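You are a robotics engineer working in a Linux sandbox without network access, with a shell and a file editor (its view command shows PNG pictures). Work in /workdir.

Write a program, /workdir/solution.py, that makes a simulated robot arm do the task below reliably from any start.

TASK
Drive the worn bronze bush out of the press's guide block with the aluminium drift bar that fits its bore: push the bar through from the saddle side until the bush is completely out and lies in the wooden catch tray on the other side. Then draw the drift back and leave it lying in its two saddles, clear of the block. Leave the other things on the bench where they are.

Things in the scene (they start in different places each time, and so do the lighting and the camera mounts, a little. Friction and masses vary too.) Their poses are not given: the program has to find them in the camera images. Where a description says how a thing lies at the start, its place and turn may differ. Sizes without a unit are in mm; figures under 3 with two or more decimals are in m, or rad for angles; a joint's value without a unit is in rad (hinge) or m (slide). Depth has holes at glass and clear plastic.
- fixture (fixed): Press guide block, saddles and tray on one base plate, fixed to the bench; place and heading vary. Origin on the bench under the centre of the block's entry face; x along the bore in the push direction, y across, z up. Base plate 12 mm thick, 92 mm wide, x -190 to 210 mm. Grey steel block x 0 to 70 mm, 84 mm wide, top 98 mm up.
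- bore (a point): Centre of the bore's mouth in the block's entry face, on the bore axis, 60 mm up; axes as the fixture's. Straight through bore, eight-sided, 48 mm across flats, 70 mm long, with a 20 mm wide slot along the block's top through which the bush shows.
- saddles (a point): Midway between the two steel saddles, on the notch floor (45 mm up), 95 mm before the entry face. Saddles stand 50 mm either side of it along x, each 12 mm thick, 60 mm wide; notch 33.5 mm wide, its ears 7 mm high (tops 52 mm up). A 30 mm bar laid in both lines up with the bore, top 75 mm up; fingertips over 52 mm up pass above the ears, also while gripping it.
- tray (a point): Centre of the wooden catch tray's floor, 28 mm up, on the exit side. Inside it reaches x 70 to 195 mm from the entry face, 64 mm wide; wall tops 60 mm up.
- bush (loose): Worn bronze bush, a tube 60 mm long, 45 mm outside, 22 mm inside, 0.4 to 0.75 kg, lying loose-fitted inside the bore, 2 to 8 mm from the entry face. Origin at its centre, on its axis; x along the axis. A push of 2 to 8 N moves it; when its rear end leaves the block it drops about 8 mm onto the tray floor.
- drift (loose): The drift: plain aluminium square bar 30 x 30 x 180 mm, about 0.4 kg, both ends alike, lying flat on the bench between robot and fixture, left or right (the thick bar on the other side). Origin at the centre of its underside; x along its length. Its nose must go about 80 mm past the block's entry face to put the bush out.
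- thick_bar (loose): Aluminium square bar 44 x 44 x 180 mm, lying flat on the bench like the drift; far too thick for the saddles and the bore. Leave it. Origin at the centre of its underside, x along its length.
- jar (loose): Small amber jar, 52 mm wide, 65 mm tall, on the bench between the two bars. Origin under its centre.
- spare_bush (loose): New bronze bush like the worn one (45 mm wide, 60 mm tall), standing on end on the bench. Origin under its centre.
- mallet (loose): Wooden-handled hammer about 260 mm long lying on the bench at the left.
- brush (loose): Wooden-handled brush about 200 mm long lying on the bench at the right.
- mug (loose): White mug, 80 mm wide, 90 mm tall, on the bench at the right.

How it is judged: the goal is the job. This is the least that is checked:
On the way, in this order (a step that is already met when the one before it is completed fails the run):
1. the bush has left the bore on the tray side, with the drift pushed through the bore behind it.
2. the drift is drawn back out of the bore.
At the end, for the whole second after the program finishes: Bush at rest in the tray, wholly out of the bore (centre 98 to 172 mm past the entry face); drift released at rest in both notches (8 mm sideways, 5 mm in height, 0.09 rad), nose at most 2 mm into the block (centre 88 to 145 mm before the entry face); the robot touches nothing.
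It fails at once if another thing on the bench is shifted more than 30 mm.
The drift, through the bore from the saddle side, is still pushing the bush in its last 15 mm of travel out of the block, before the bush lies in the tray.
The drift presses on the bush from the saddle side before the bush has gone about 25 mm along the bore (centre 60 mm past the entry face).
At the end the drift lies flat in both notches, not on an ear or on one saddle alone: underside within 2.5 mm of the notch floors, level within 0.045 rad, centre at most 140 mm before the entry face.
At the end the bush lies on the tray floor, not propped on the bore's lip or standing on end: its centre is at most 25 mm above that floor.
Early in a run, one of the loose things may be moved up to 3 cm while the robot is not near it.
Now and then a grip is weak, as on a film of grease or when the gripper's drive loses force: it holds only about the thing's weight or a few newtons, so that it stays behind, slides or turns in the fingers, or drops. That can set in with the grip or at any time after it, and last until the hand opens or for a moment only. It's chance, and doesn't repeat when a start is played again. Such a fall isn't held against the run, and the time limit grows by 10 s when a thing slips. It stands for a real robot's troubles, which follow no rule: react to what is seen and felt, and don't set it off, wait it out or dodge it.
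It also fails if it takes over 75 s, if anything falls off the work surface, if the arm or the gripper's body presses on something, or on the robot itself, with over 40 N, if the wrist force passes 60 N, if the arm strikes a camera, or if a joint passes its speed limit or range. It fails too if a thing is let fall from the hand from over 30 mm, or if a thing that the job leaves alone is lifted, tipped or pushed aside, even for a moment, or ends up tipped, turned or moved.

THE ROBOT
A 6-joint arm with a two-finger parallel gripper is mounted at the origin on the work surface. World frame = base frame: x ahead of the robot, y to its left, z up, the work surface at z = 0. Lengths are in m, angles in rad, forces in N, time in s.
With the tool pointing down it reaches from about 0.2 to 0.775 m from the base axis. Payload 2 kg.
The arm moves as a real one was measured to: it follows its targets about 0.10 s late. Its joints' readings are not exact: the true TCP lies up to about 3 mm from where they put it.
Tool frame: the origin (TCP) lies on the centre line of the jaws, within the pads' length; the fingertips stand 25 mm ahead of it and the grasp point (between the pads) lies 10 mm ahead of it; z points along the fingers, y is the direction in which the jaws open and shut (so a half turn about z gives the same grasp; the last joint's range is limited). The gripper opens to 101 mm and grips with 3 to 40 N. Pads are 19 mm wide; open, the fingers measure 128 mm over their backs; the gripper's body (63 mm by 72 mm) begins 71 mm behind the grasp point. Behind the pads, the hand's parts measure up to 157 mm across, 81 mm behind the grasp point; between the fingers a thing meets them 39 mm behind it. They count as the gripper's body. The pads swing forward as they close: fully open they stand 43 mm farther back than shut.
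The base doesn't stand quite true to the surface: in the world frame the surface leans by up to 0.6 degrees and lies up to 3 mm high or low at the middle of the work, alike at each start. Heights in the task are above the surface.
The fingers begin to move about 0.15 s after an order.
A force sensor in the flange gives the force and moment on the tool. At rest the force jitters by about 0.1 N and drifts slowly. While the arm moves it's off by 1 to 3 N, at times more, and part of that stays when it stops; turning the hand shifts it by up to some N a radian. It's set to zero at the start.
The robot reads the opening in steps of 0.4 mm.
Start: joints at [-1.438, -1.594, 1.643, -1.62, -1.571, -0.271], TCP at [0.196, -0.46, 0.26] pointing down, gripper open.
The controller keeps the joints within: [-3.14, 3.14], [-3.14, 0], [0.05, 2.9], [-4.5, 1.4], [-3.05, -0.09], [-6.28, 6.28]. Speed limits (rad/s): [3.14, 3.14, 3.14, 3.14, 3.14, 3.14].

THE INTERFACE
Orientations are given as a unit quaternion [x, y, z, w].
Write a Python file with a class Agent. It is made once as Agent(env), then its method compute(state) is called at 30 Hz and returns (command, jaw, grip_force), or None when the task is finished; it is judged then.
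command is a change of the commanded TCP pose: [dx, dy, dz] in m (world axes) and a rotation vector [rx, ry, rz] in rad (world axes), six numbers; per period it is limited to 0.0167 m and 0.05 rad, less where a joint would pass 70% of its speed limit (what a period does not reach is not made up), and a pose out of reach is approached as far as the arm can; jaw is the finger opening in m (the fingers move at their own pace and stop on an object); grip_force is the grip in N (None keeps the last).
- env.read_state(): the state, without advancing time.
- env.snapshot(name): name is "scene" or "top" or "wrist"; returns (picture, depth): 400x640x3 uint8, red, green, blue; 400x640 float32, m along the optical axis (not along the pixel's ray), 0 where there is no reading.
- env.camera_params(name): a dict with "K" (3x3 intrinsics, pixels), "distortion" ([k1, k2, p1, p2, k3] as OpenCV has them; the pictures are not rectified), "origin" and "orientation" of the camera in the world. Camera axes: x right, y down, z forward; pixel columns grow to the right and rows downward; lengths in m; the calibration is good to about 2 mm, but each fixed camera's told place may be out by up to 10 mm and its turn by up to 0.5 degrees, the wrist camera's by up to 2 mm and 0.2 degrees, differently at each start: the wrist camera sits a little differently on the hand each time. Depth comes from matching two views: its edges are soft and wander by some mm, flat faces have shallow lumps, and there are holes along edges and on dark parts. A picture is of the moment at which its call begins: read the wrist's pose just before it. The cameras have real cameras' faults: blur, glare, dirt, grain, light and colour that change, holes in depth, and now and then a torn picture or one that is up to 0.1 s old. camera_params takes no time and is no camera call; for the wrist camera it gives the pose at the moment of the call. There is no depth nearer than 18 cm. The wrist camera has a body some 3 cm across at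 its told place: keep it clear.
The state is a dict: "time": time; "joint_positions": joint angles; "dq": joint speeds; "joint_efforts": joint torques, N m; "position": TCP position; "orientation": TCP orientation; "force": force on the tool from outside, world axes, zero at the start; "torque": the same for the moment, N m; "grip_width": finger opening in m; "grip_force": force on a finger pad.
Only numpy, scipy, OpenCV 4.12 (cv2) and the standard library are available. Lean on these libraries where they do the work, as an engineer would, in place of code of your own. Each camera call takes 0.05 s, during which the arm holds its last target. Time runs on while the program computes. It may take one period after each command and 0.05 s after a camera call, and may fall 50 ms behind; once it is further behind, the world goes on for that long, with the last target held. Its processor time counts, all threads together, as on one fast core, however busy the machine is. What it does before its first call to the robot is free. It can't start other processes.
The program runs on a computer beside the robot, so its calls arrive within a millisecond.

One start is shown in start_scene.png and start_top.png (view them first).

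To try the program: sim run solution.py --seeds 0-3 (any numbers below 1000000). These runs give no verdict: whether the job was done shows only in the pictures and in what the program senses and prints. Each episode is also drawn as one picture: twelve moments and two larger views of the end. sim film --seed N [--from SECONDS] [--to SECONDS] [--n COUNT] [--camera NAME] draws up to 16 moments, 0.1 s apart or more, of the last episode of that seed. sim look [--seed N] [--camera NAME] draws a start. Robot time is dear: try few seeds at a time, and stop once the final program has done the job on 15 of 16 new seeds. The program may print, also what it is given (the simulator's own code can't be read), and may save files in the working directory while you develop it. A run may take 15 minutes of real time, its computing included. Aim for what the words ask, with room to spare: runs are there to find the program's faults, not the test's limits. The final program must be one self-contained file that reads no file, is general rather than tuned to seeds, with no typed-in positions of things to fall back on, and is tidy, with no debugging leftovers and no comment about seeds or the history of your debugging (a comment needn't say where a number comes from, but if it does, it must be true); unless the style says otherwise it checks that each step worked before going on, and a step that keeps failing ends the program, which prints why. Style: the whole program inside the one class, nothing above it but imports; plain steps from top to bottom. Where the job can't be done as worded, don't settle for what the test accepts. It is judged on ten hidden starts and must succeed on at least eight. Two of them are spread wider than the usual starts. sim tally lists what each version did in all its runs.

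View /workdir/start_scene.png

View /workdir/start_top.png

```bash
cd /workdir; ls -la; sim --help; nproc; python3 -V
```

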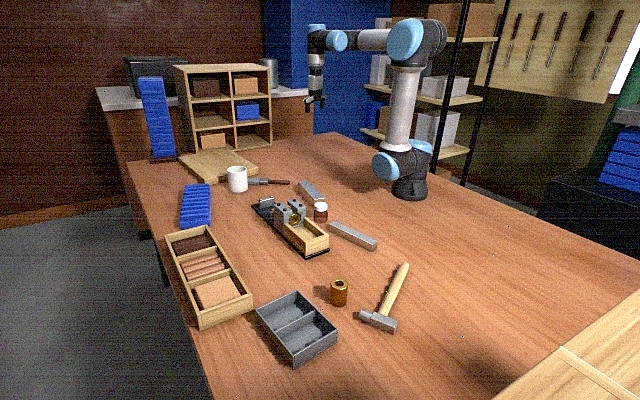

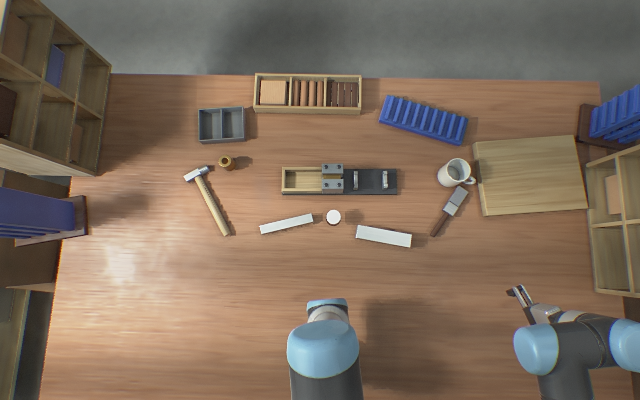

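```text
total 920
drwxr-xr-x  3 agent agent   4096 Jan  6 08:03 .
drwxr-xr-x 23 root  root    4096 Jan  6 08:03 ..
drwxr-xr-x  2 agent agent   4096 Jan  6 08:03 pics
-rw-r--r--  1 agent agent 614183 Jan  1  1970 start_scene.png
-rw-r--r--  1 agent agent 311505 Jan  1  1970 start_top.png
usage: sim [-h] {run,look,film,tally} ...

positional arguments:
  {run,look,film,tally}

options:
  -h, --help            show this help message and exit
4
Python 3.13.15
```

```bash
cd /workdir; for c in run look film tally; do sim $c --help; done; for s in 1 2 3 4 5 6; do sim look --seed $s --camera top; done; ls pics
```

```text
usage: sim run [-h] [--seeds SEEDS] [--film] program

positional arguments:
  program

options:
  -h, --help     show this help message and exit
  --seeds SEEDS
  --film
usage: sim look [-h] [--seed SEED] [--camera CAMERA]

options:
  -h, --help       show this help message and exit
  --seed SEED
  --camera CAMERA
usage: sim film [-h] [--seed SEED] [--from START] [--to STOP] [--n N]
                [--camera CAMERA]

options:
  -h, --help       show this help message and exit
  --seed SEED
  --from START
  --to STOP
  --n N
  --camera CAMERA
usage: sim tally [-h] [program]

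positional arguments:
  program

options:
  -h, --help  show this help message and exit
picture: /workdir/pics/look_1.png
picture: /workdir/pics/look_2.png
picture: /workdir/pics/look_3.png
picture: /workdir/pics/look_4.png
picture: /workdir/pics/look_5.png
picture: /workdir/pics/look_6.png
look_1.png
look_2.png
look_3.png
look_4.png
look_5.png
look_6.png
```

```bash
cd /workdir; python3 -c "
import cv2,numpy as np
im=[cv2.imread(f'pics/look_{i}.png') for i in range(1,7)]
print(im[0].shape)
cv2.imwrite('m.png',np.vstack([np.hstack(im[i:i+2]) for i in (0,2,4)]))"
```

View /workdir/m.png

```text
(400, 640, 3)
```

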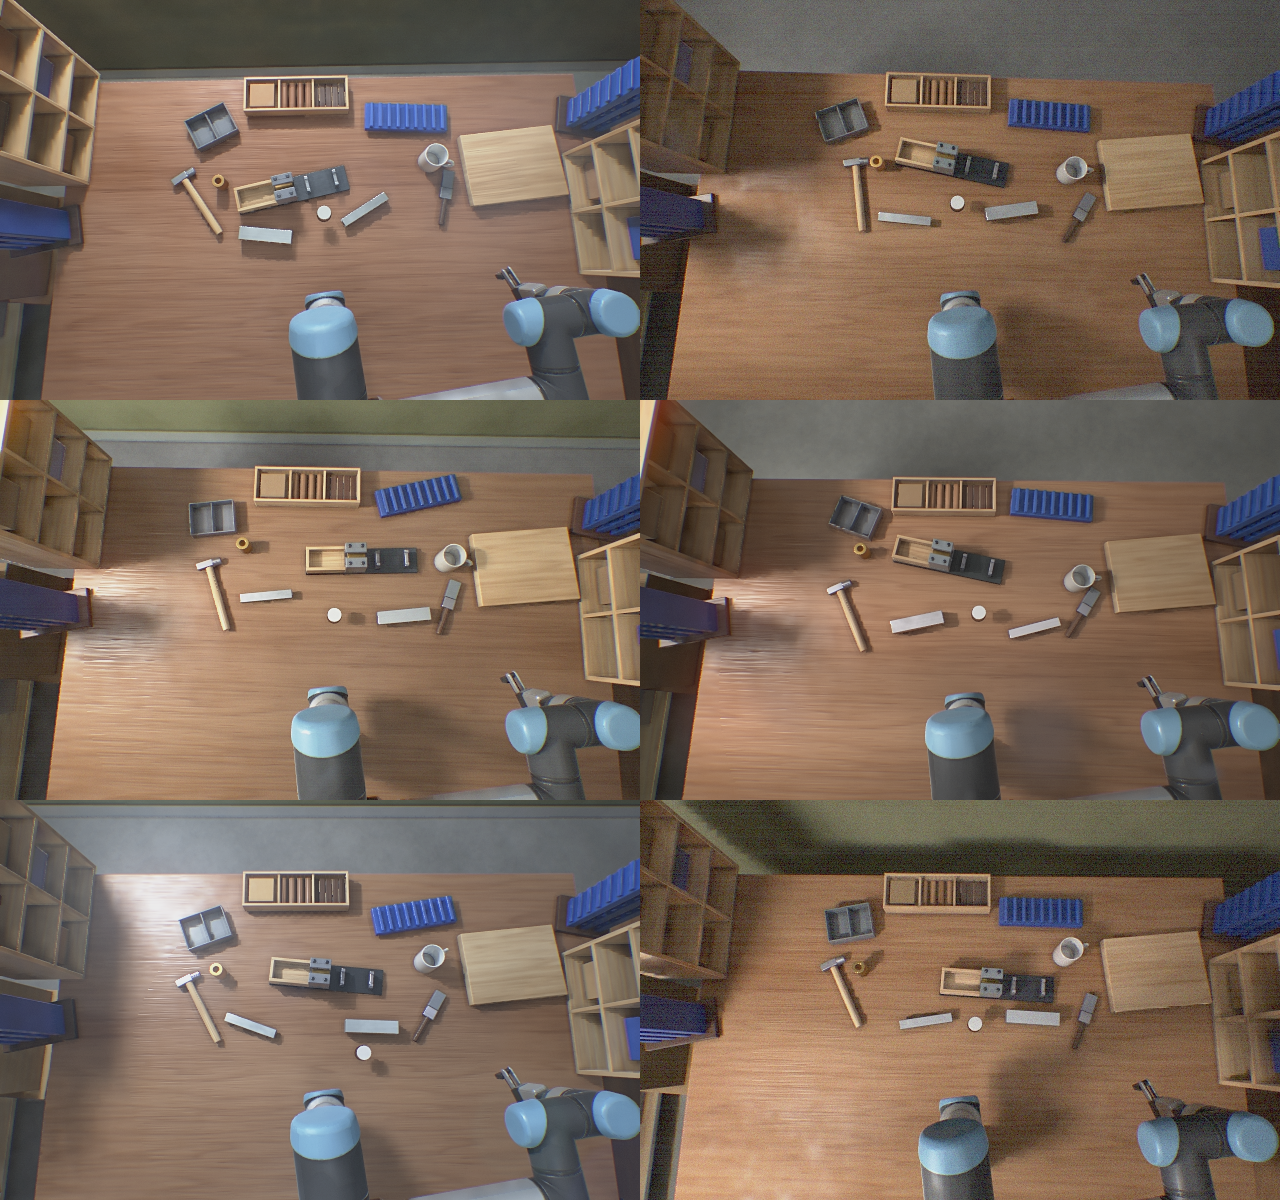

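```bash
cd /workdir; mkdir -p d; cat > probe.py <<'E'
import numpy as np, pickle, time
from scipy.spatial.transform import Rotation as R
class Agent:
    def __init__(s, env):
        s.env=env; s.g=s.run(); s.jaw=0.1; s.data=[]; s.log=[]
    def compute(s, st):
        s.st=st; s.log.append(st)
        c=next(s.g,None)
        if c is None:
            pickle.dump((s.data,s.log),open(f'd/p_{int(time.time()*10)}.pk','wb')); return None
        return c,s.jaw,20
    def snap(s,n):
        st=s.env.read_state(); cp=s.env.camera_params(n); im,d=s.env.snapshot(n); s.data.append((n,st,cp,im,d))
    def move(s,p,yaw,T):
        r=R.from_euler('z',yaw)*R.from_euler('x',np.pi); p=np.array(p); dp=p-s.p; dr=(r*s.r.inv()).as_rotvec()
        n=int(T*30); u=np.linspace(0,1,n+1); u=np.diff(u**3*(10-15*u+6*u*u))
        for k in u: yield np.r_[dp*k,dr*k]
        s.p=p; s.r=r
        for i in range(12): yield np.zeros(6)
        print(np.round(s.st['position']-p,4), np.round((R.from_quat(s.st['orientation'])*r.inv()).as_rotvec(),4), np.round(s.st['joint_positions'],2), np.round(s.st['force'],2))
    def run(s):
        s.p=np.array(s.st['position']); s.r=R.from_quat(s.st['orientation'])
        print(s.st, s.r.as_matrix())
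        for n in ('top','scene','wrist'):
            s.snap(n); print(n,s.env.camera_params(n))
        cp=s.env.camera_params('wrist')
        print(s.r.inv().apply(cp['origin']-s.p), (s.r.inv()*R.from_quat(cp['orientation'])).as_matrix())
        y0=np.arctan2(*s.r.as_matrix()[1::-1,0]); print(y0)
        yield from s.move([.5,-.05,.25],np.pi/2,3); s.snap('wrist')
        s.jaw=.03
        yield from s.move([.5,-.05,.18],np.pi/2,1.5); s.snap('wrist'); s.snap('scene')
        yield from s.move([.5,-.05,.25],0,2.5); s.snap('wrist')
        yield from s.move([.5,-.05,.25],-np.pi/2,2.5); s.snap('wrist')
E
sim run probe.py --seeds 0
```

```text
seed 0: ran (12.8 s)
  peaks (forces smoothed over 0.04 s; joint_speed as a share of its limit): {'wrist_N': 0.39, 'joint_speed': 0.37}
  printed:
    {'time': 0.0, 'joint_positions': array([-1.438308, -1.5939  ,  1.643412, -1.6203  , -1.5708  , -0.271308]), 'dq': array([ 5.10209382e-04, -8.99928908e-05, -9.70976279e-04, -1.27166762e-04,
           -5.95959802e-04, -3.04231047e-04]), 'joint_efforts': array([-1.25137496e-01, -2.14517937e+01, -2.25170081e+01, -2.42272161e+00,
           -1.79551023e-02,  7.97886770e-03]), 'position': array([ 0.19645747, -0.45977598,  0.25998797]), 'orientation': array([ 8.34539447e-01, -5.50948193e-01, -4.11831705e-06, -1.93557536e-06]), 'force': array([0., 0., 0.]), 'torque': array([-7.09474017e-05, -9.98252608e-04,  6.03853384e-04]), 'grip_force': 0.0, 'grip_width': 0.10074} [[ 3.92912176e-01 -9.19576001e-01 -4.74099257e-06]
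     [-9.19576001e-01 -3.92912176e-01  7.76858665e-06]
     [-9.00659955e-06  1.30733070e-06 -1.00000000e+00]]
    top {'K': array([[344.52222222,   0.        , 319.5       ],
           [  0.        , 344.52222222, 199.5       ],
           [  0.        ,   0.        ,   1.        ]]), 'distortion': array([-0.,  0.,  0.,  0.,  0.]), 'origin': array([0.30724038, 0.02789037, 1.19415518]), 'orientation': array([-0.70095913,  0.70806775, -0.06099131,  0.05980318])}
    scene {'K': array([[344.5       ,   0.        , 315.58333333],
           [  0.        , 344.5       , 206.16666667],
           [  0.        ,   0.        ,   1.        ]]), 'distortion': array([0.05, 0.  , 0.  , 0.  , 0.  ]), 'origin': array([1.02476278, 0.92726302, 0.67770536]), 'orientation': array([ 0.23326176,  0.83750795, -0.47511431, -0.13577842])}
    wrist {'K': array([[392.68,   0.  , 320.91],
           [  0.  , 391.7 , 203.31],
           [  0.  ,   0.  ,   1.  ]]), 'distortion': array([-0.05195,  0.05697,  0.00021,  0.00051, -0.01827]), 'origin': array([ 0.22815222, -0.554528  ,  0.40820905]), 'orientation': array([-0.19600911,  0.95549785,  0.2159615 , -0.04432739])}
    [ 0.0995836   0.00808368 -0.14822196] [[ 8.77102496e-04 -9.02794975e-01 -4.30070302e-01]
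     [ 9.99999614e-01  7.71501609e-04  4.19918281e-04]
     [-4.73001835e-05 -4.30070504e-01  9.02795303e-01]]
    -1.1669999999905956
    [0. 0. 0.] [ 0.      0.     -0.1057] [-0.37 -1.59  1.66 -1.65 -1.57 -1.83] [-4.02 -8.85  0.01]
    [ 0. -0. -0.] [ 0.      0.     -0.1057] [-0.37 -1.56  1.82 -1.83 -1.57 -1.83] [-4.35 -8.44  0.12]
    [ 0. -0.  0.] [-0.     -0.     -0.1057] [-0.37 -1.59  1.66 -1.65 -1.57 -0.26] [-4.32 -1.33 -0.48]
    [0. 0. 0.] [-0.      0.     -0.1057] [-0.37 -1.59  1.66 -1.65 -1.57  1.31] [ 1.81 -0.83 -0.75]
seed 0 drawn, picture: /workdir/pics/film_1_0.png
1 run
```

```bash
cd /workdir; cat > vw.py <<'E'
import pickle,glob,cv2,numpy as np,sys
from scipy.spatial.transform import Rotation as R
def cloud(cp,d):
    v,u=np.mgrid[:400,:640]
    n=cv2.undistortPoints(np.stack([u,v],-1).reshape(-1,1,2).astype(np.float32),cp['K'],cp['distortion']).reshape(400,640,2)
    P=np.dstack([n,np.ones((400,640))])*d[...,None]
    return P@R.from_quat(cp['orientation']).as_matrix().T+cp['origin']
def panel(x):
    n,st,cp,im,d=x[:5]
    z=cloud(cp,d)[...,2]
    c=cv2.applyColorMap(np.clip((z+.01)/.12*255,0,255).astype(np.uint8),cv2.COLORMAP_TURBO); c[d==0]=0
    return np.hstack([im[...,::-1],c])
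if __name__=='__main__':
    data,log=pickle.load(open(sorted(glob.glob('d/p_*'))[-1],'rb'))
    cv2.imwrite('m.png',np.vstack([panel(data[i]) for i in (0,3,4,6,7)]))
E
python3 vw.py
```

View /workdir/m.png

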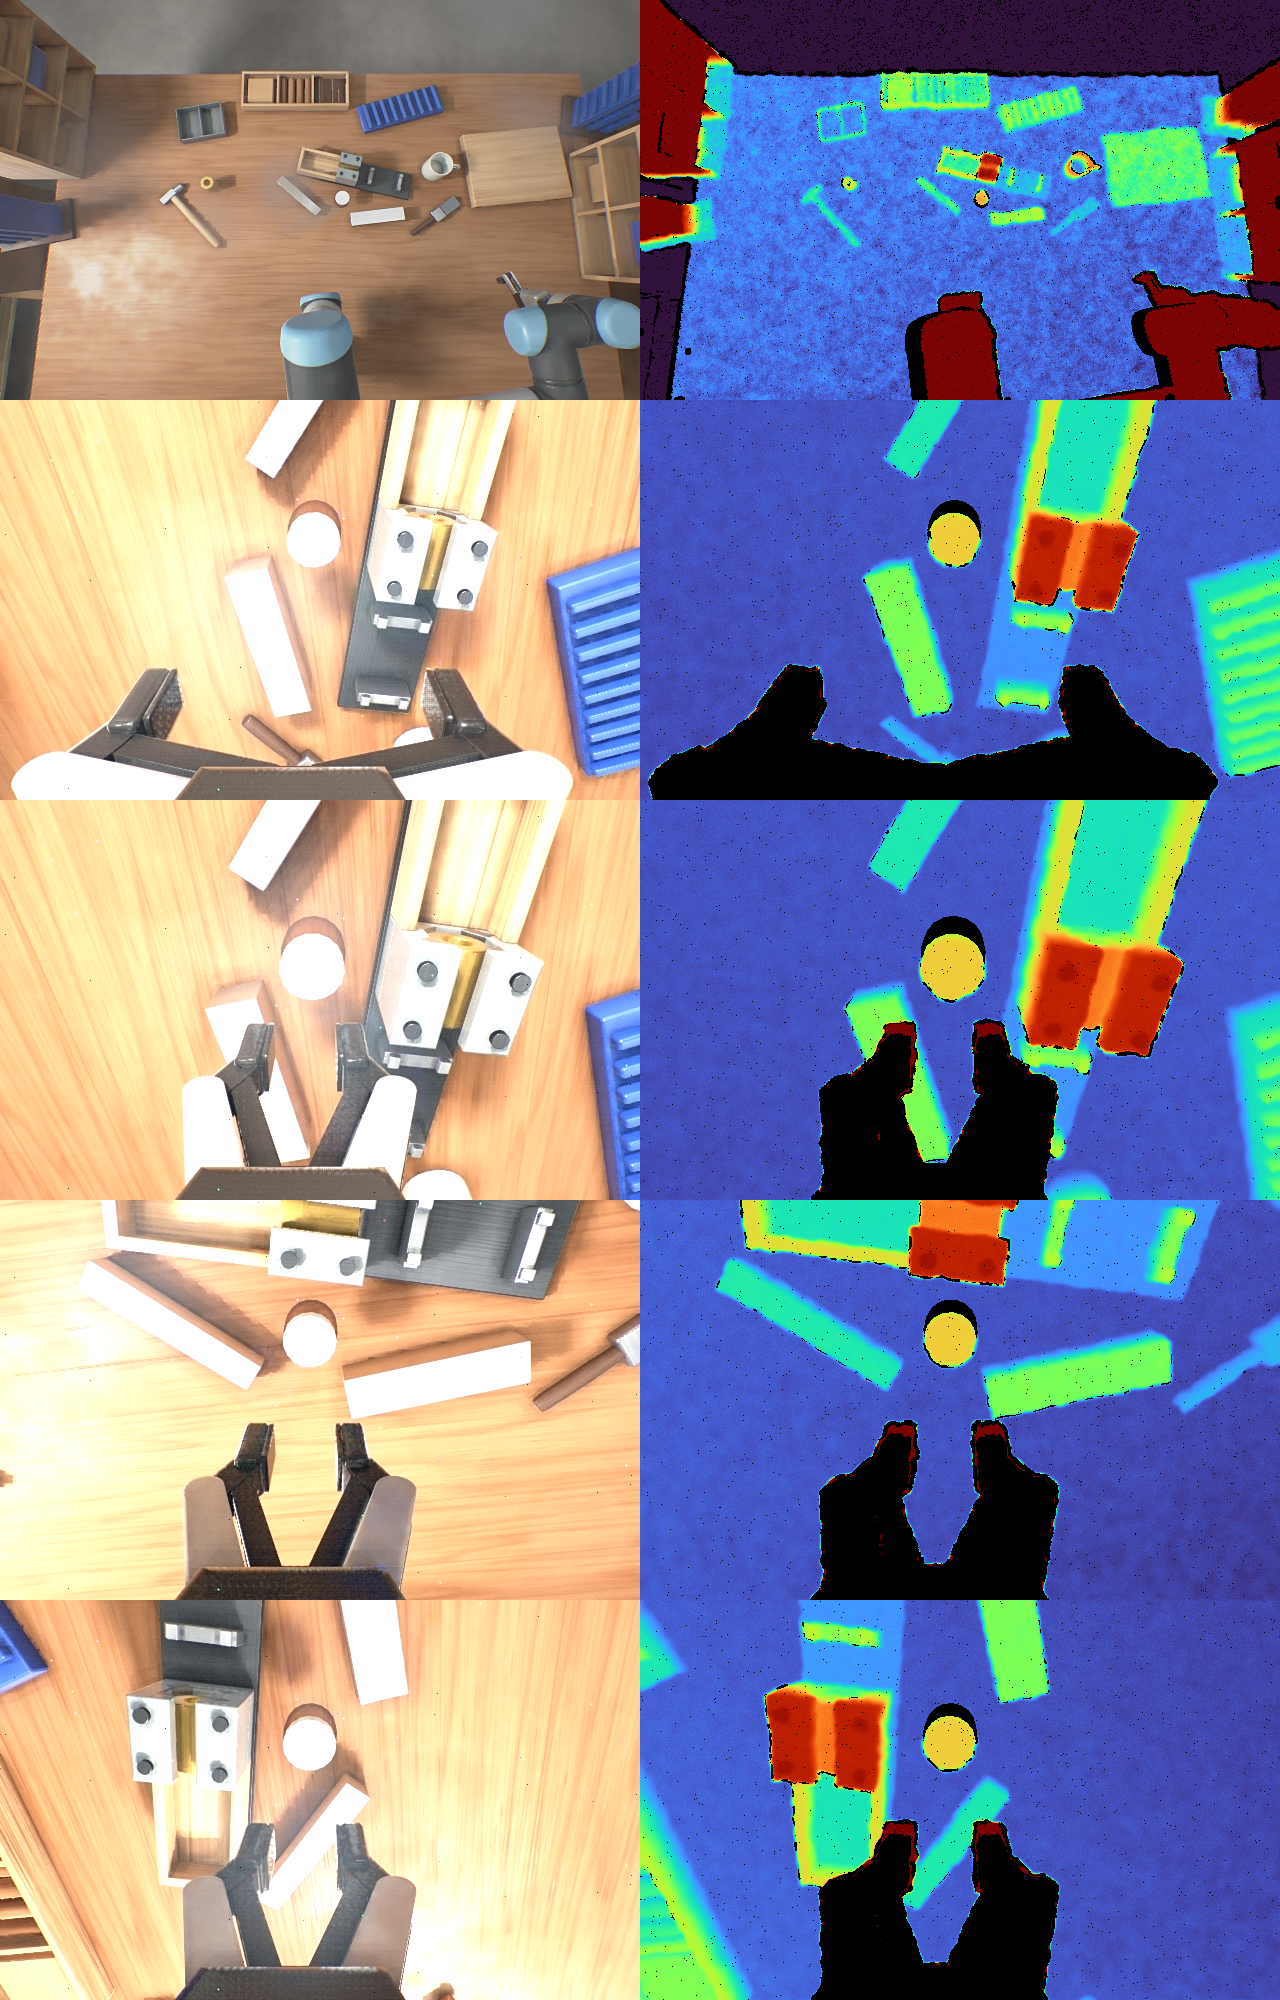

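```bash
cd /workdir; cat > a.py <<'E'
from vw import *
import scipy; print(scipy.__version__)
data,log=pickle.load(open(sorted(glob.glob('d/p_*'))[-1],'rb'))
print([(round(s['time'],2),round(s['grip_width'],4)) for s in log[100:150:2]])
for i in (3,4,6,7):
    n,st,cp,im,d=data[i]; P=cloud(cp,d)[d>0]
    b=P[abs(P[:,2])<.006]; c=np.linalg.lstsq(np.c_[b[:,:2]-[.5,0],np.ones(len(b))],b[:,2],rcond=None)
    print(c[0],np.sqrt(c[1]/len(b)))
    t=P[(P[:,2]>.092)&(P[:,2]<.11)&(np.hypot(P[:,0]-.58,P[:,1]+.05)<.1)]
    print(cv2.minAreaRect((t[:,:2]*1000).astype(np.float32)),np.median(t[:,2]))
    T=R.from_quat(st['orientation']).inv().apply(P-st['position']); f=T[T[:,2]<.04]
    if len(f)>50: print('tips',np.percentile(f,[2,50,98],axis=0).round(4))
n,st,cp,im,d=data[3]; P=cloud(cp,d)
c=cv2.applyColorMap(np.clip((P[...,2]+.01)/.12*255,0,255).astype(np.uint8),cv2.COLORMAP_TURBO); c[d==0]=0
cv2.imwrite('m.png',cv2.resize(np.hstack([im[:330,320:540,::-1],c[:330,320:540]]),None,fx=3,fy=3,interpolation=0))
E
python3 a.py
```

View /workdir/m.png

```text
1.16.1
[(3.48, 0.1), (3.55, 0.1), (3.67, 0.1), (3.73, 0.1), (3.8, 0.0971), (3.87, 0.0916), (3.93, 0.0847), (4.0, 0.0763), (4.07, 0.0668), (4.13, 0.0558), (4.2, 0.0445), (4.27, 0.0358), (4.33, 0.0303), (4.4, 0.0299), (4.47, 0.0299), (4.53, 0.0299), (4.6, 0.0299), (4.67, 0.0299), (4.73, 0.0299), (4.8, 0.0299), (4.87, 0.0299), (4.93, 0.0299), (5.0, 0.0299), (5.07, 0.0299), (5.13, 0.0299)]
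[0.00237405 0.00152113 0.00126157] [0.00098779]
((599.7926635742188, -71.91773223876953), (74.08537292480469, 87.34805297851562), 77.13446044921875) 0.09932048100584878
tips [[-0.0878 -0.1389 -0.0129]
 [-0.0305 -0.0297  0.0058]
 [-0.0076  0.1205  0.036 ]]
[0.00238564 0.00205041 0.00131983] [0.00086962]
((590.1461791992188, -79.35564422607422), (119.67093658447266, 113.61911010742188), 53.74135971069336) 0.09932768896704403
tips [[-0.068  -0.0502 -0.0046]
 [ 0.0059 -0.0153  0.0129]
 [ 0.0099  0.0529  0.0369]]
[0.00511653 0.00538564 0.00149961] [0.00100245]
((585.2801513671875, -66.74153137207031), (70.98760223388672, 57.03437423706055), 77.8690185546875) 0.09951045505034717
tips [[-0.075  -0.059  -0.0079]
 [ 0.0042 -0.0149  0.0123]
 [ 0.0097  0.0511  0.0363]]
[0.00833186 0.00284352 0.00130323] [0.0009276]
((597.8626098632812, -33.32759094238281), (103.66583251953125, 161.1977996826172), 4.338982582092285) 0.09995828795486872
tips [[-0.0467 -0.0422 -0.002 ]
 [ 0.0062 -0.0152  0.013 ]
 [ 0.0099  0.047   0.0348]]
```

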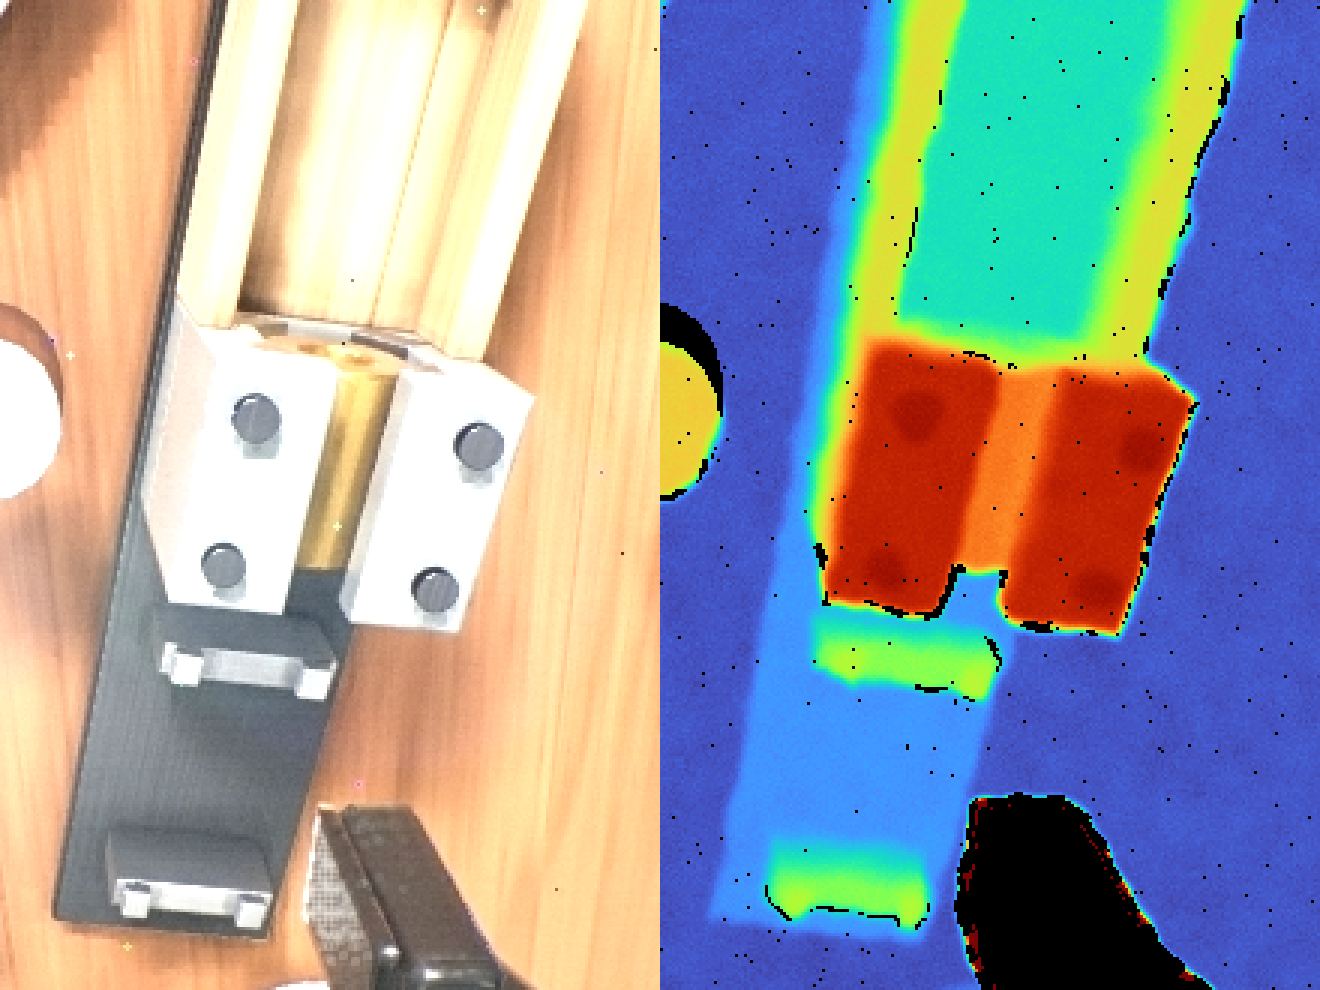

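```bash
cd /workdir; cat > solution.py <<'E'
import cv2
import numpy as np
from scipy import ndimage, optimize
from scipy.spatial.transform import Rotation


class Agent:
    """Drives the worn bush out of the guide block with the drift, then parks the drift in its saddles.

    Poses are 4x4 matrices, lengths are in m. The fixture's frame is the task's. The drift's frame
    lies at the centre of its top face, x along the bar. The steps are generators that yield one
    command per control period.
    """

    RATE = 30
    # The fixture as boxes: x from, x to, y from, y to, top. Each is mirrored in y.
    BOXES = np.array([
        [-0.190, 0.210, -0.046, 0.046, 0.012],    # base plate
        [0.000, 0.070, 0.010, 0.042, 0.098],      # block, beside its slot
        [-0.151, -0.139, -0.030, 0.030, 0.045],   # saddles
        [-0.051, -0.039, -0.030, 0.030, 0.045],
        [-0.151, -0.139, 0.01675, 0.030, 0.052],  # their ears
        [-0.051, -0.039, 0.01675, 0.030, 0.052],
        [0.070, 0.205, -0.042, 0.042, 0.028],     # tray floor
        [0.070, 0.205, 0.032, 0.042, 0.060],      # tray walls
        [0.195, 0.205, -0.042, 0.042, 0.060]])
    LENGTH, SIDE = 0.180, 0.030  # of the drift
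    SEAT = 0.075                 # height of the drift's top in the saddles
    PARK = -0.112                # x of the drift's centre when parked
    NOSE_OUT = 0.088             # x of the drift's nose at the end of the push
    CARRY = 0.155                # height of the drift's top while carried: clears the block
    BITE = 0.007                 # TCP above the drift's top: the fingertips stay clear of the ears
    TAIL = 0.030                 # length of drift behind the fingers while pushing
    WIDE, AJAR = 0.100, 0.046    # jaw openings: to look between the fingers, to straddle the drift
    GRIP = 40.0
    TRIES = 5

    def __init__(self, env):
        self.env = env
        self.jaw = self.WIDE
        self.camera_error = np.zeros(3)  # of the wrist camera, in the tool frame
        self.off_axis = 0.0              # where the notches were felt to be, across the fixture
        self.rays = {}
        self.steps = self.job()

    def compute(self, state):
        self.state = state
        try:
            return next(self.steps, None)
        except RuntimeError as why:
            print(f"Giving up at {state['time']:.1f} s: {why}")
            return None

    # ------------------------------------------------------------------ the job

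    def job(self):
        self.target = self.hand()
        drift = self.survey()
        yield from self.measure_fixture()
        lays = strokes = 0
        while True:
            drift, points = yield from self.find_drift(drift)
            if not self.on_bore_axis(drift):
                lays += 1
                if lays > self.TRIES:
                    raise RuntimeError("the drift could not be laid in its saddles")
                if (yield from self.pick_up(drift, points)):
                    drift = yield from self.lay_in_saddles()
            elif not (self.bush_in_tray(points) and self.parked(drift)):
                strokes += 1
                if strokes > self.TRIES:
                    raise RuntimeError("the bush could not be driven out and the drift drawn back")
                drift = yield from self.stroke(drift, push=not self.bush_in_tray(points))
            else:
                self.say("done: the bush lies in the tray and the drift in its saddles")
                return

    def survey(self):
        """Finds the fixture and the drift roughly, in the top camera. Returns the drift's pose."""
        cell, corner, shape = 0.004, np.array([0.0, -0.8]), (240, 400)
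        points = np.vstack([self.cloud("top").reshape(-1, 3) for _ in range(2)])
        points = points[(np.hypot(points[:, 0], points[:, 1]) < 1.0) & (abs(points[:, 2]) < 0.15)]
        height = self.local(self.bench_frame(points, np.eye(4)), points)[:, 2]
        span = np.c_[corner, corner + cell * np.array(shape)]
        count = np.histogram2d(points[:, 0], points[:, 1], shape, span)[0]
        total = np.histogram2d(points[:, 0], points[:, 1], shape, span, weights=height)[0]
        nearest = ndimage.distance_transform_edt(count == 0, return_distances=False, return_indices=True)
        relief = (total / np.maximum(count, 1))[tuple(nearest)].astype(np.float32)
        centres = (np.moveaxis(np.indices(shape), 0, -1) + 0.5) * cell + corner
        radius = np.linalg.norm(centres, axis=-1)
        out_of_reach = (radius < 0.2) | (radius > 0.8)

        def match(boxes, turn, barred):
            """The pose at which a relief of these boxes, with bare bench round it, fits best."""
            half = int((abs(boxes[:, :2]).max() + 0.02) / cell)
            grid = np.moveaxis(np.indices((2 * half + 1,) * 2) - half, 0, -1) * cell
            padded = np.pad(relief, half)
            best = (np.inf, None)
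            for yaw in np.arange(0, turn, np.radians(5)):
                x = grid @ [np.cos(yaw), np.sin(yaw)]
                y = abs(grid @ [-np.sin(yaw), np.cos(yaw)])
                model = np.max([top * ((x > x0) & (x < x1) & (y >= y0) & (y < y1))
                                for x0, x1, y0, y1, top in boxes], axis=0)
                mask = ndimage.binary_dilation(model > 0, iterations=4)
                model = ndimage.gaussian_filter(model, 0.8).astype(np.float32)
                cost = cv2.matchTemplate(padded, model, cv2.TM_SQDIFF, mask=mask.astype(np.float32))
                cost = np.where(barred, np.inf, cost / mask.sum())
                at = np.unravel_index(cost.argmin(), shape)
                if cost[at] < best[0]:
                    best = (cost[at], self.pose([*centres[at], 0], [0, 0, yaw]))
            return best[1], np.sqrt(max(best[0], 0))

        self.fixture, misfit = match(self.BOXES, 2 * np.pi, out_of_reach)
        if misfit > 0.02:
            raise RuntimeError("the top camera does not show the fixture")
        bar = np.array([[-self.LENGTH / 2, self.LENGTH / 2, 0, self.SIDE / 2, self.SIDE]])
        beside = self.local(self.fixture, np.dstack([centres, np.zeros(shape)]))
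        robot_side = np.sign(self.local(self.fixture, np.zeros(3))[1])
        return match(bar, np.pi, out_of_reach | (beside[..., 1] * robot_side < 0.04))[0]

    def measure_fixture(self):
        """Measures the fixture from two views half a turn apart, in which the camera's offset cancels."""
        saddles = self.pose([-0.095, 0, 0])
        for _ in range(2):
            seen, hands = [], []
            for spot in (self.pose([-0.04, 0, 0], [0, 0, np.pi]), np.eye(4)):
                image = yield from self.look(self.fixture @ spot)
                self.fixture = self.fit_fixture(image)
                seen.append(self.fixture @ saddles)
                hands.append(self.hand())
            error = (seen[1][:3, 3] - seen[0][:3, 3]) / 2
            if np.linalg.norm(error) < 0.006:
                turn = Rotation.from_matrix([view[:3, :3] for view in seen]).mean()
                middle = self.pose(seen[1][:3, 3] - error, turn.as_rotvec())
                self.fixture = middle @ np.linalg.inv(saddles)
                self.camera_error = hands[1][:3, :3].T @ error
                return
        raise RuntimeError("the two views of the fixture disagree")

    def find_drift(self, expected):
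        """Looks where the drift is expected, then round the fixture. Returns its pose and the points seen."""
        toward_robot = 0.2 * np.sign(self.local(self.fixture, np.zeros(3))[1])
        spots = [expected, self.fixture]
        spots += [self.fixture @ self.pose([x, toward_robot, 0]) for x in (-0.2, 0.0, 0.2)]
        for spot in spots:
            for _ in range(2):
                spot = self.facing(spot, self.fixture[:3, 0])
                image = yield from self.look(self.fixture if self.on_bore_axis(spot) else spot)
                drift, whole = self.see_drift(image)
                if whole:
                    return drift, image[np.isfinite(image[..., 2])]
                if drift is None:
                    break
                spot = drift
        raise RuntimeError("the drift is nowhere to be seen")

    def pick_up(self, drift, points):
        """Grips the drift as near its middle as the fingers have room, and lifts it. Says if it is held."""
        if drift[2, 0] < -0.3:  # on a steep bar, the camera goes to the high end
            drift = drift @ self.pose(turn=[0, 0, np.pi])
        x, y, z = self.local(drift, points).T
        beside = x[(abs(y) > 0.021) & (abs(y) < 0.042) & (z > -0.020) & (z < 0.06)]
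        self.held_at = min(np.arange(-5, 6) * 0.01,
                           key=lambda at: np.sum(abs(beside - at) < 0.016) + 3000 * abs(at))
        grasp = self.tool(drift, self.held_at)
        if not (yield from self.grip(grasp)):
            yield from self.release()
            return False
        rise = max(self.CARRY + self.BITE - self.local(self.fixture, grasp[:3, 3])[2], 0.04)
        if not (yield from self.move(self.pose([0, 0, rise]) @ grasp, 0.15, limit=25, holding=True)):
            held = self.see_held_drift()
            if held is not None and abs(held[0]) < 0.005 and abs(held[1]) < 0.12:
                return True
        self.say("the drift slipped as it was lifted")
        if self.holding():
            yield from self.move(grasp, 0.04, limit=8)
        yield from self.release()
        return False

    def lay_in_saddles(self):
        """Carries the drift over and feels for the notches. Returns where it should now be."""
        here = self.local(self.fixture, self.target[:3, 3])
        along = self.target[:3, 0].copy()

        def over(x, height):
            return self.facing(self.fixture @ self.pose([x, self.off_axis, height]), along)

        # Onto the fixture's axis first, then along it, so as not to pass over the other things.
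        for x in (np.clip(here[0], self.PARK, 0.15), self.PARK):
            tool = self.tool(over(x, max(self.CARRY, here[2] - self.BITE)), self.held_at)
            yield from self.move(tool, 0.25, limit=30, holding=True, settle=x == self.PARK)
            if not self.holding():
                self.say("the drift dropped on the way")
                return self.hand()
        sag, pitch, _ = self.see_held_drift() or (0.0, 0.0, None)

        def laying(height):
            in_hand = self.pose([0, 0, sag], [0, pitch if abs(pitch) > 0.03 else 0, 0])
            return self.tool(over(self.PARK, self.SEAT + height), self.held_at) @ np.linalg.inv(in_hand)

        first = self.off_axis
        blocked = yield from self.move(laying(0.011), 0.12, limit=12, holding=True)
        for side in () if blocked else (0, 0.002, -0.002, 0.004, -0.004, 0):
            self.off_axis = first + side
            yield from self.move(laying(0.011), 0.03)
            yield from self.move(laying(-0.002), 0.012, limit=6, holding=True)
            gap = self.target[2, 3] - laying(0)[2, 3]
            if gap < 0.003 or not self.holding():
                break
            self.say(f"the drift stops {gap * 1000:.1f} mm above the notch floors")
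            yield from self.move(laying(0.011), 0.04, settle=False)
        else:
            yield from self.move(laying(0), 0.012, limit=6)
        yield from self.release()
        return self.fixture @ self.pose([self.PARK, 0, self.SEAT])

    def stroke(self, drift, push):
        """Grips the drift by its tail, pushes the bush out and draws back. Returns where it should now be."""
        seen = np.linalg.inv(self.fixture) @ drift
        grip_at = self.TAIL - self.LENGTH / 2

        def on_axis(x, lift):
            return self.tool(self.fixture @ self.pose([x, self.off_axis, self.SEAT + lift]), grip_at)

        # Left deep in the bore, the drift tips over the front saddle: take it as it lies, then level it.
        tipped = abs(seen[2, 0]) > 0.018
        if (yield from self.grip(self.tool(drift, grip_at) if tipped else on_axis(seen[0, 3], 0))):
            yield from self.move(on_axis(seen[0, 3], 0.001), 0.02)
            slip = 0.0
            if push:
                before = self.see_held_drift()
                end = on_axis(self.NOSE_OUT - self.LENGTH / 2, 0.001)
                blocked = yield from self.move(end, 0.05, limit=35, holding=True, soft=True)
                after = self.see_held_drift()
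                slip = after[2] - before[2] if before and after else np.inf
                if blocked:
                    self.say("the push is blocked")
            if abs(slip) < 0.008:
                if (yield from self.move(on_axis(self.PARK + slip, 0.001), 0.06, limit=30,
                                         holding=True, soft=True)):
                    self.say("the drift did not come back")
                else:
                    yield from self.move(self.pose([0, 0, -0.001]) @ self.target, 0.01, limit=6)
            else:
                self.say("the drift slid in the fingers during the push")
        yield from self.release()
        return self.fixture @ self.pose([self.PARK, 0, self.SEAT])

    # ------------------------------------------------------------------ checks

    def on_bore_axis(self, drift):
        """Whether the drift lies in the notches, or in the front notch and the bore."""
        seen = np.linalg.inv(self.fixture) @ drift
        x, y, z = seen[:3, 3]
        if x > -0.08:  # the nose is in the bore, so it cannot be lifted out
            return x < 0.03 and abs(y) < 0.012 and abs(z - self.SEAT) < 0.012 and abs(seen[1, 0]) < 0.15
        return (x > -0.135 and abs(y) < 0.004 and abs(z - self.SEAT) < 0.0025
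                and abs(seen[1, 0]) < 0.05 and abs(seen[2, 0]) < 0.03 and abs(seen[2, 1]) < 0.12)

    def parked(self, drift):
        return -0.128 < self.local(self.fixture, drift[:3, 3])[0] < -0.096

    def bush_in_tray(self, points):
        """Whether the bush's back shows in the tray, level and reaching a bush's length past the block."""
        x, y, z = self.local(self.fixture, points).T
        back = (abs(y) < 0.02) & (z > 0.062) & (z < 0.080)
        return np.sum(back & (x > 0.134) & (x < 0.185)) > 30

    def holding(self):
        return self.state["grip_width"] > self.SIDE - 0.005

    def say(self, text):
        print(f"{self.state['time']:5.1f} s  {text}")

    # ------------------------------------------------------------------ seeing

    def look(self, spot):
        """Takes the wrist camera over a spot, the hand turned along its x axis. Returns the point image."""
        level = self.pose([spot[0, 3], spot[1, 3], 0], [0, 0, np.arctan2(spot[1, 0], spot[0, 0])])
        self.jaw = self.WIDE
        yield from self.move(self.tool(level @ self.pose([0.05, 0, 0.27])), 0.4)
        yield from self.wait(0.1)
        return self.cloud("wrist")

    def cloud(self, name):
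        """A camera's depth picture as an image of world points, NaN where there is no reading."""
        camera = self.env.camera_params(name)
        depth = self.env.snapshot(name)[1]
        if name not in self.rays:
            pixels = np.indices(depth.shape, np.float32)[::-1].reshape(2, -1).T
            flat = cv2.undistortPoints(pixels[:, None].copy(), camera["K"], camera["distortion"])
            self.rays[name] = np.dstack([flat.reshape(*depth.shape, 2), np.ones_like(depth)])
        depth = cv2.medianBlur(depth, 3)
        origin = np.array(camera["origin"])
        if name == "wrist":  # the hand is too near to give depth, and the readings round it are false
            hand = cv2.morphologyEx(np.uint8(depth == 0), cv2.MORPH_OPEN, np.ones((9, 9)))
            depth[cv2.dilate(hand, np.ones((9, 9))) > 0] = 0
            origin -= self.hand()[:3, :3] @ self.camera_error
        depth[depth == 0] = np.nan
        turn = Rotation.from_quat(camera["orientation"]).as_matrix()
        return (self.rays[name] * depth[..., None]) @ turn.T + origin

    def bench_frame(self, points, frame):
        """The frame, shifted and tilted onto the bench that shows among the points."""
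        x, y, z = self.local(frame, points[::11]).T
        terms, plane = np.c_[x, y, np.ones_like(x)], np.zeros(3)
        for band in (0.02, 0.008, 0.004, 0.003):
            near = abs(z - terms @ plane) < band
            plane = np.linalg.lstsq(terms[near], z[near], rcond=None)[0]
        return frame @ self.pose([0, 0, plane[2]], [plane[1], -plane[0], 0])

    def off_fixture(self, points):
        """Signed distance from the fixture or the bench, of points in the fixture's frame."""
        x, y, z = points[:, :1], abs(points[:, 1:2]), points[:, 2:]
        x0, x1, y0, y1, top = self.BOXES.T
        out = np.stack([np.maximum(x0 - x, x - x1), np.maximum(y0 - y, y - y1), z - top])
        distance = np.linalg.norm(np.maximum(out, 0), axis=0) + np.minimum(out.max(axis=0), 0)
        return np.minimum(distance.min(axis=1), z[:, 0])

    def fit_fixture(self, image):
        """The fixture's pose that best fits a wrist view."""
        points = image[np.isfinite(image[..., 2])]
        frame = self.bench_frame(points, self.fixture)
        for scale, most in ((0.005, 1500), (0.0012, 6000)):
            near = self.local(frame, points)
            near = near[(abs(near[:, 0] - 0.01) < 0.215) & (abs(near[:, 1]) < 0.045 + 5 * scale)
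                        & (near[:, 2] < 0.11)]
            near = near[::len(near) // most + 1]

            def shifted(by):
                return self.pose([by[0], by[1], 0], [0, 0, by[2]])

            fit = optimize.least_squares(lambda by: self.off_fixture(self.local(shifted(by), near)),
                                         np.zeros(3), loss="cauchy", f_scale=scale,
                                         x_scale=[0.01, 0.01, 0.1], ftol=1e-5, max_nfev=25)
            frame = frame @ shifted(fit.x)
        if len(near) < 1000 or np.mean(abs(fit.fun) < 0.003) < 0.6:
            raise RuntimeError("the wrist camera's view does not fit the fixture")
        return frame

    def see_drift(self, image):
        """Finds the drift's top face in a wrist view. Returns its pose or None, and whether that is sure."""
        valid = np.isfinite(image[..., 2])
        weight = cv2.GaussianBlur(np.float32(valid), (0, 0), 1.5)[..., None]
        smooth = cv2.GaussianBlur(np.float32(np.nan_to_num(image)), (0, 0), 1.5) / (weight + 1e-6)
        normal = np.cross(*np.gradient(smooth, axis=(0, 1)))
        upward = abs(normal[..., 2]) > 0.7 * np.linalg.norm(normal, axis=-1)
        local = self.local(self.fixture, image)
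        x, y, z = np.moveaxis(local, -1, 0)
        loose = (z > 0.02) & (z < 0.19) & ~((abs(x - 0.035) < 0.041) & (abs(y) < 0.046) & (z < 0.11))
        near = loose & (abs(x) < 0.22) & (abs(y) < 0.05)
        loose[near] = self.off_fixture(local[near]) > 0.003
        labels, _ = ndimage.label(cv2.morphologyEx(np.uint8(loose & upward), cv2.MORPH_OPEN, np.ones((5, 5))))
        found = []
        for label in 1 + np.flatnonzero(np.bincount(labels.ravel())[1:] > 600):
            core = image[(labels == label) & valid]
            centre = core.mean(axis=0)
            _, (up, _, along) = (part.T for part in np.linalg.eigh(np.cov(core.T)))
            up = up * np.sign(up[2])
            face = np.eye(4)
            face[:3] = np.c_[along, np.cross(up, along), up, centre]
            roughness = self.local(face, core)[:, 2].std()
            rim = self.local(face, image[(cv2.dilate(np.uint8(labels == label), np.ones((11, 11))) > 0) & loose])
            low, high = np.percentile(rim[abs(rim[:, 2]) < 0.004, :2], [0.5, 99.5], axis=0)
            length, width = high - low
            if not (0.022 < width < 0.037 and 0.06 < length < 0.195 and roughness < 0.0015):
                continue
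            face = self.facing(face @ self.pose([*(low + high) / 2, 0]), self.fixture[:3, 0])
            nose = self.local(self.fixture, face[:3, 3] + face[:3, 0] * length / 2)
            whole = length > 0.168
            if np.linalg.norm(nose - [-0.008, 0, self.SEAT]) < 0.014:  # the block may hide the nose
                face, whole = face @ self.pose([(self.LENGTH - 0.003 - length) / 2, 0, 0]), True
            found.append((not whole, abs(width - 0.029), label, face))
        if not found:
            return None, False
        partial, _, _, face = min(found)
        return face, not partial

    def see_held_drift(self):
        """Looks at the drift between the fingers. Returns its sag, its pitch and its length behind them."""
        x, y, z = self.local(self.hand(), self.cloud("wrist").reshape(-1, 3)).T
        strip = (abs(y) < 0.008) & (x < -0.005) & (abs(z - self.BITE) < 0.04)
        x, z = x[strip], z[strip] - self.BITE
        top = x > -0.024
        if top.sum() < 100:
            return None
        for _ in range(4):
            slope, sag = np.polyfit(x[top], z[top], 1)
            top = abs(z - sag - slope * x) < 0.0025
            if top.sum() < 100:
                return None
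        return sag, -np.arctan(slope), -np.percentile(x[top], 1)

    # ------------------------------------------------------------------ moving

    def grip(self, grasp):
        """Comes down along the fingers and closes on the drift. Says if it is between the pads."""
        self.jaw = self.AJAR
        above = grasp @ self.pose([0, 0, -0.05])
        above_all = self.pose([0, 0, max(0.15 - above[2, 3], 0)]) @ above
        yield from self.move(above_all, 0.4, settle=False)
        yield from self.move(above, 0.25)
        if (yield from self.move(grasp, 0.07, limit=10)):
            self.say("the fingers met something on the way down")
            return False
        self.jaw = 0.0
        yield from self.wait(0.8)
        if abs(self.state["grip_width"] - self.SIDE) > 0.004:
            self.say("the fingers did not close on the drift")
            return False
        return True

    def release(self):
        """Opens the fingers a little and rises clear of everything."""
        self.jaw = self.AJAR
        yield from self.wait(0.55)
        rise = max(0.15 - self.target[2, 3], 0.04)
        yield from self.move(self.pose([0, 0, rise]) @ self.target, 0.25, settle=False)

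    def move(self, goal, speed, limit=None, holding=False, soft=False, settle=True):
        """Moves the TCP straight to a pose, at this peak speed. Returns True if it had to stop.

        It stops when the force changes by more than `limit`, or with `holding` when the drift is lost.
        With `soft`, it gives way to forces across its path.
        """
        start, rest = self.target.copy(), np.array(self.state["force"])
        shift = goal[:3, 3] - start[:3, 3]
        turn = Rotation.from_matrix(goal[:3, :3] @ start[:3, :3].T).as_rotvec()
        angle, wrist = np.linalg.norm(turn), self.state["joint_positions"][5]
        if angle > 1:  # of the two ways round, favour the one that unwinds the last joint
            turn = min(turn, turn * (1 - 2 * np.pi / angle),
                       key=lambda way: abs(way[2]) + 0.4 * abs(wrist - way[2]))
        distance = np.linalg.norm(shift)
        cruise = max(distance / speed, np.linalg.norm(turn) / 1.4)
        ramp = np.hanning(14 if speed > 0.1 else 8)[1:-1]
        pace = np.convolve(np.ones(int(cruise * self.RATE) + 1), ramp)
        shares = np.r_[np.cumsum(pace) / pace.sum(), np.ones(7 if settle else 0)]
        give, heading = np.zeros(3), shift / max(distance, 1e-9)
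        for share in shares:
            force = self.state["force"] - rest
            if holding and not self.holding():
                yield from self.wait(0.3)
                return True
            if limit and np.linalg.norm(force) > limit:
                yield self.command(self.hand())
                yield from self.wait(0.2)
                return True
            if soft:
                across = force - heading * (force @ heading)
                give = np.clip(give + 1e-5 * (across - np.clip(across, -6, 6)), -0.004, 0.004)
            pose = self.pose(turn=turn * share) @ start
            pose[:3, 3] = start[:3, 3] + shift * share + give
            yield self.command(pose)
        if settle and limit is None:
            yield from self.make_up()
        return False

    def make_up(self):
        """If the controller has cut commands short, goes on from where the arm really is."""
        if np.allclose(self.hand(), self.target, atol=0.002):
            return
        yield from self.wait(0.25)
        goal, self.target = self.target, self.hand()
        yield from self.move(goal, 0.1, settle=False)
        yield from self.wait(0.3)
        self.target = self.hand()

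    def wait(self, seconds):
        for _ in range(round(seconds * self.RATE)):
            yield self.command(self.target)

    def command(self, pose):
        turn = Rotation.from_matrix(pose[:3, :3] @ self.target[:3, :3].T).as_rotvec()
        step = np.r_[pose[:3, 3] - self.target[:3, 3], turn]
        self.target = pose
        return step, self.jaw, self.GRIP

    # ------------------------------------------------------------------ frames

    def hand(self):
        return self.pose(self.state["position"], Rotation.from_quat(self.state["orientation"]).as_rotvec())

    def tool(self, drift, at=0.0):
        """The TCP's pose when it holds the drift this far from its centre."""
        return drift @ self.pose([at, 0, self.BITE], [np.pi, 0, 0])

    def facing(self, frame, direction):
        """The frame, given half a turn about its z if its x points against the direction."""
        return frame if frame[:3, 0] @ direction >= 0 else frame @ self.pose(turn=[0, 0, np.pi])

    @staticmethod
    def pose(place=(0, 0, 0), turn=(0, 0, 0)):
        matrix = np.eye(4)
        matrix[:3, :3] = Rotation.from_rotvec(turn).as_matrix()
        matrix[:3, 3] = place
        return matrix

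    @staticmethod
    def local(frame, points):
        return (points - frame[:3, 3]) @ frame[:3, :3]
E
cat > off.py <<'E'
from vw import *
import time
from solution import Agent
np.set_printoptions(precision=4,suppress=True,linewidth=150)
class Env:
    def camera_params(s,n): return s.x[2]
    def snapshot(s,n): return s.x[3],s.x[4].copy()
def pr(T): return np.r_[T[:3,3],R.from_matrix(T[:3,:3]).as_euler('xyz')]
if __name__=='__main__':
    data,log=pickle.load(open(sorted(glob.glob('d/p_*'))[-1],'rb'))
    e=Env(); a=Agent(e); e.x=data[0]; a.state=e.x[1]
    t=time.process_time(); d=a.survey(); print(time.process_time()-t,pr(a.fixture),pr(d))
    for i in (3,4,6,7):
        e.x=data[i]; a.state=e.x[1]; t=time.process_time(); im=a.cloud('wrist'); t1=time.process_time()
        a.fixture=a.fit_fixture(im); t2=time.process_time(); print(pr(a.fixture))
        d,w=a.see_drift(im); print('   ',w,None if d is None else pr(d),t1-t,t2-t1,time.process_time()-t2)
E
python3 off.py
```

```text
1.2870257570000003 [ 0.602 -0.106  0.     0.     0.     1.309] [0.526  0.098  0.     0.     0.     0.8727]
[ 0.5917 -0.1051  0.0013 -0.0019 -0.0023  1.3459]
    False [ 0.4841  0.0409  0.0314  0.0012 -0.0009  0.8095] 0.022637159000000295 0.1527628000000001 0.221920361
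[ 0.5915 -0.1049  0.0013 -0.0018 -0.0026  1.3442]
    False [ 0.4832  0.0401  0.0314 -0.0044 -0.0036  0.7744] 0.01711148799999984 0.16143658100000025 0.15989223799999985
[ 0.5911 -0.1033  0.0013 -0.0036 -0.0065  1.3443]
    True [ 0.5185  0.083   0.032   0.0098 -0.006   0.8584] 0.029692892999999998 0.19209908099999984 0.1297558600000004
[ 0.5929 -0.1032  0.0018 -0.0075 -0.0048  1.3451]
    True [ 0.5179  0.0811  0.0317 -0.0072 -0.0045  0.8938] 0.02893156199999991 0.21001012200000035 0.12739037099999972
```

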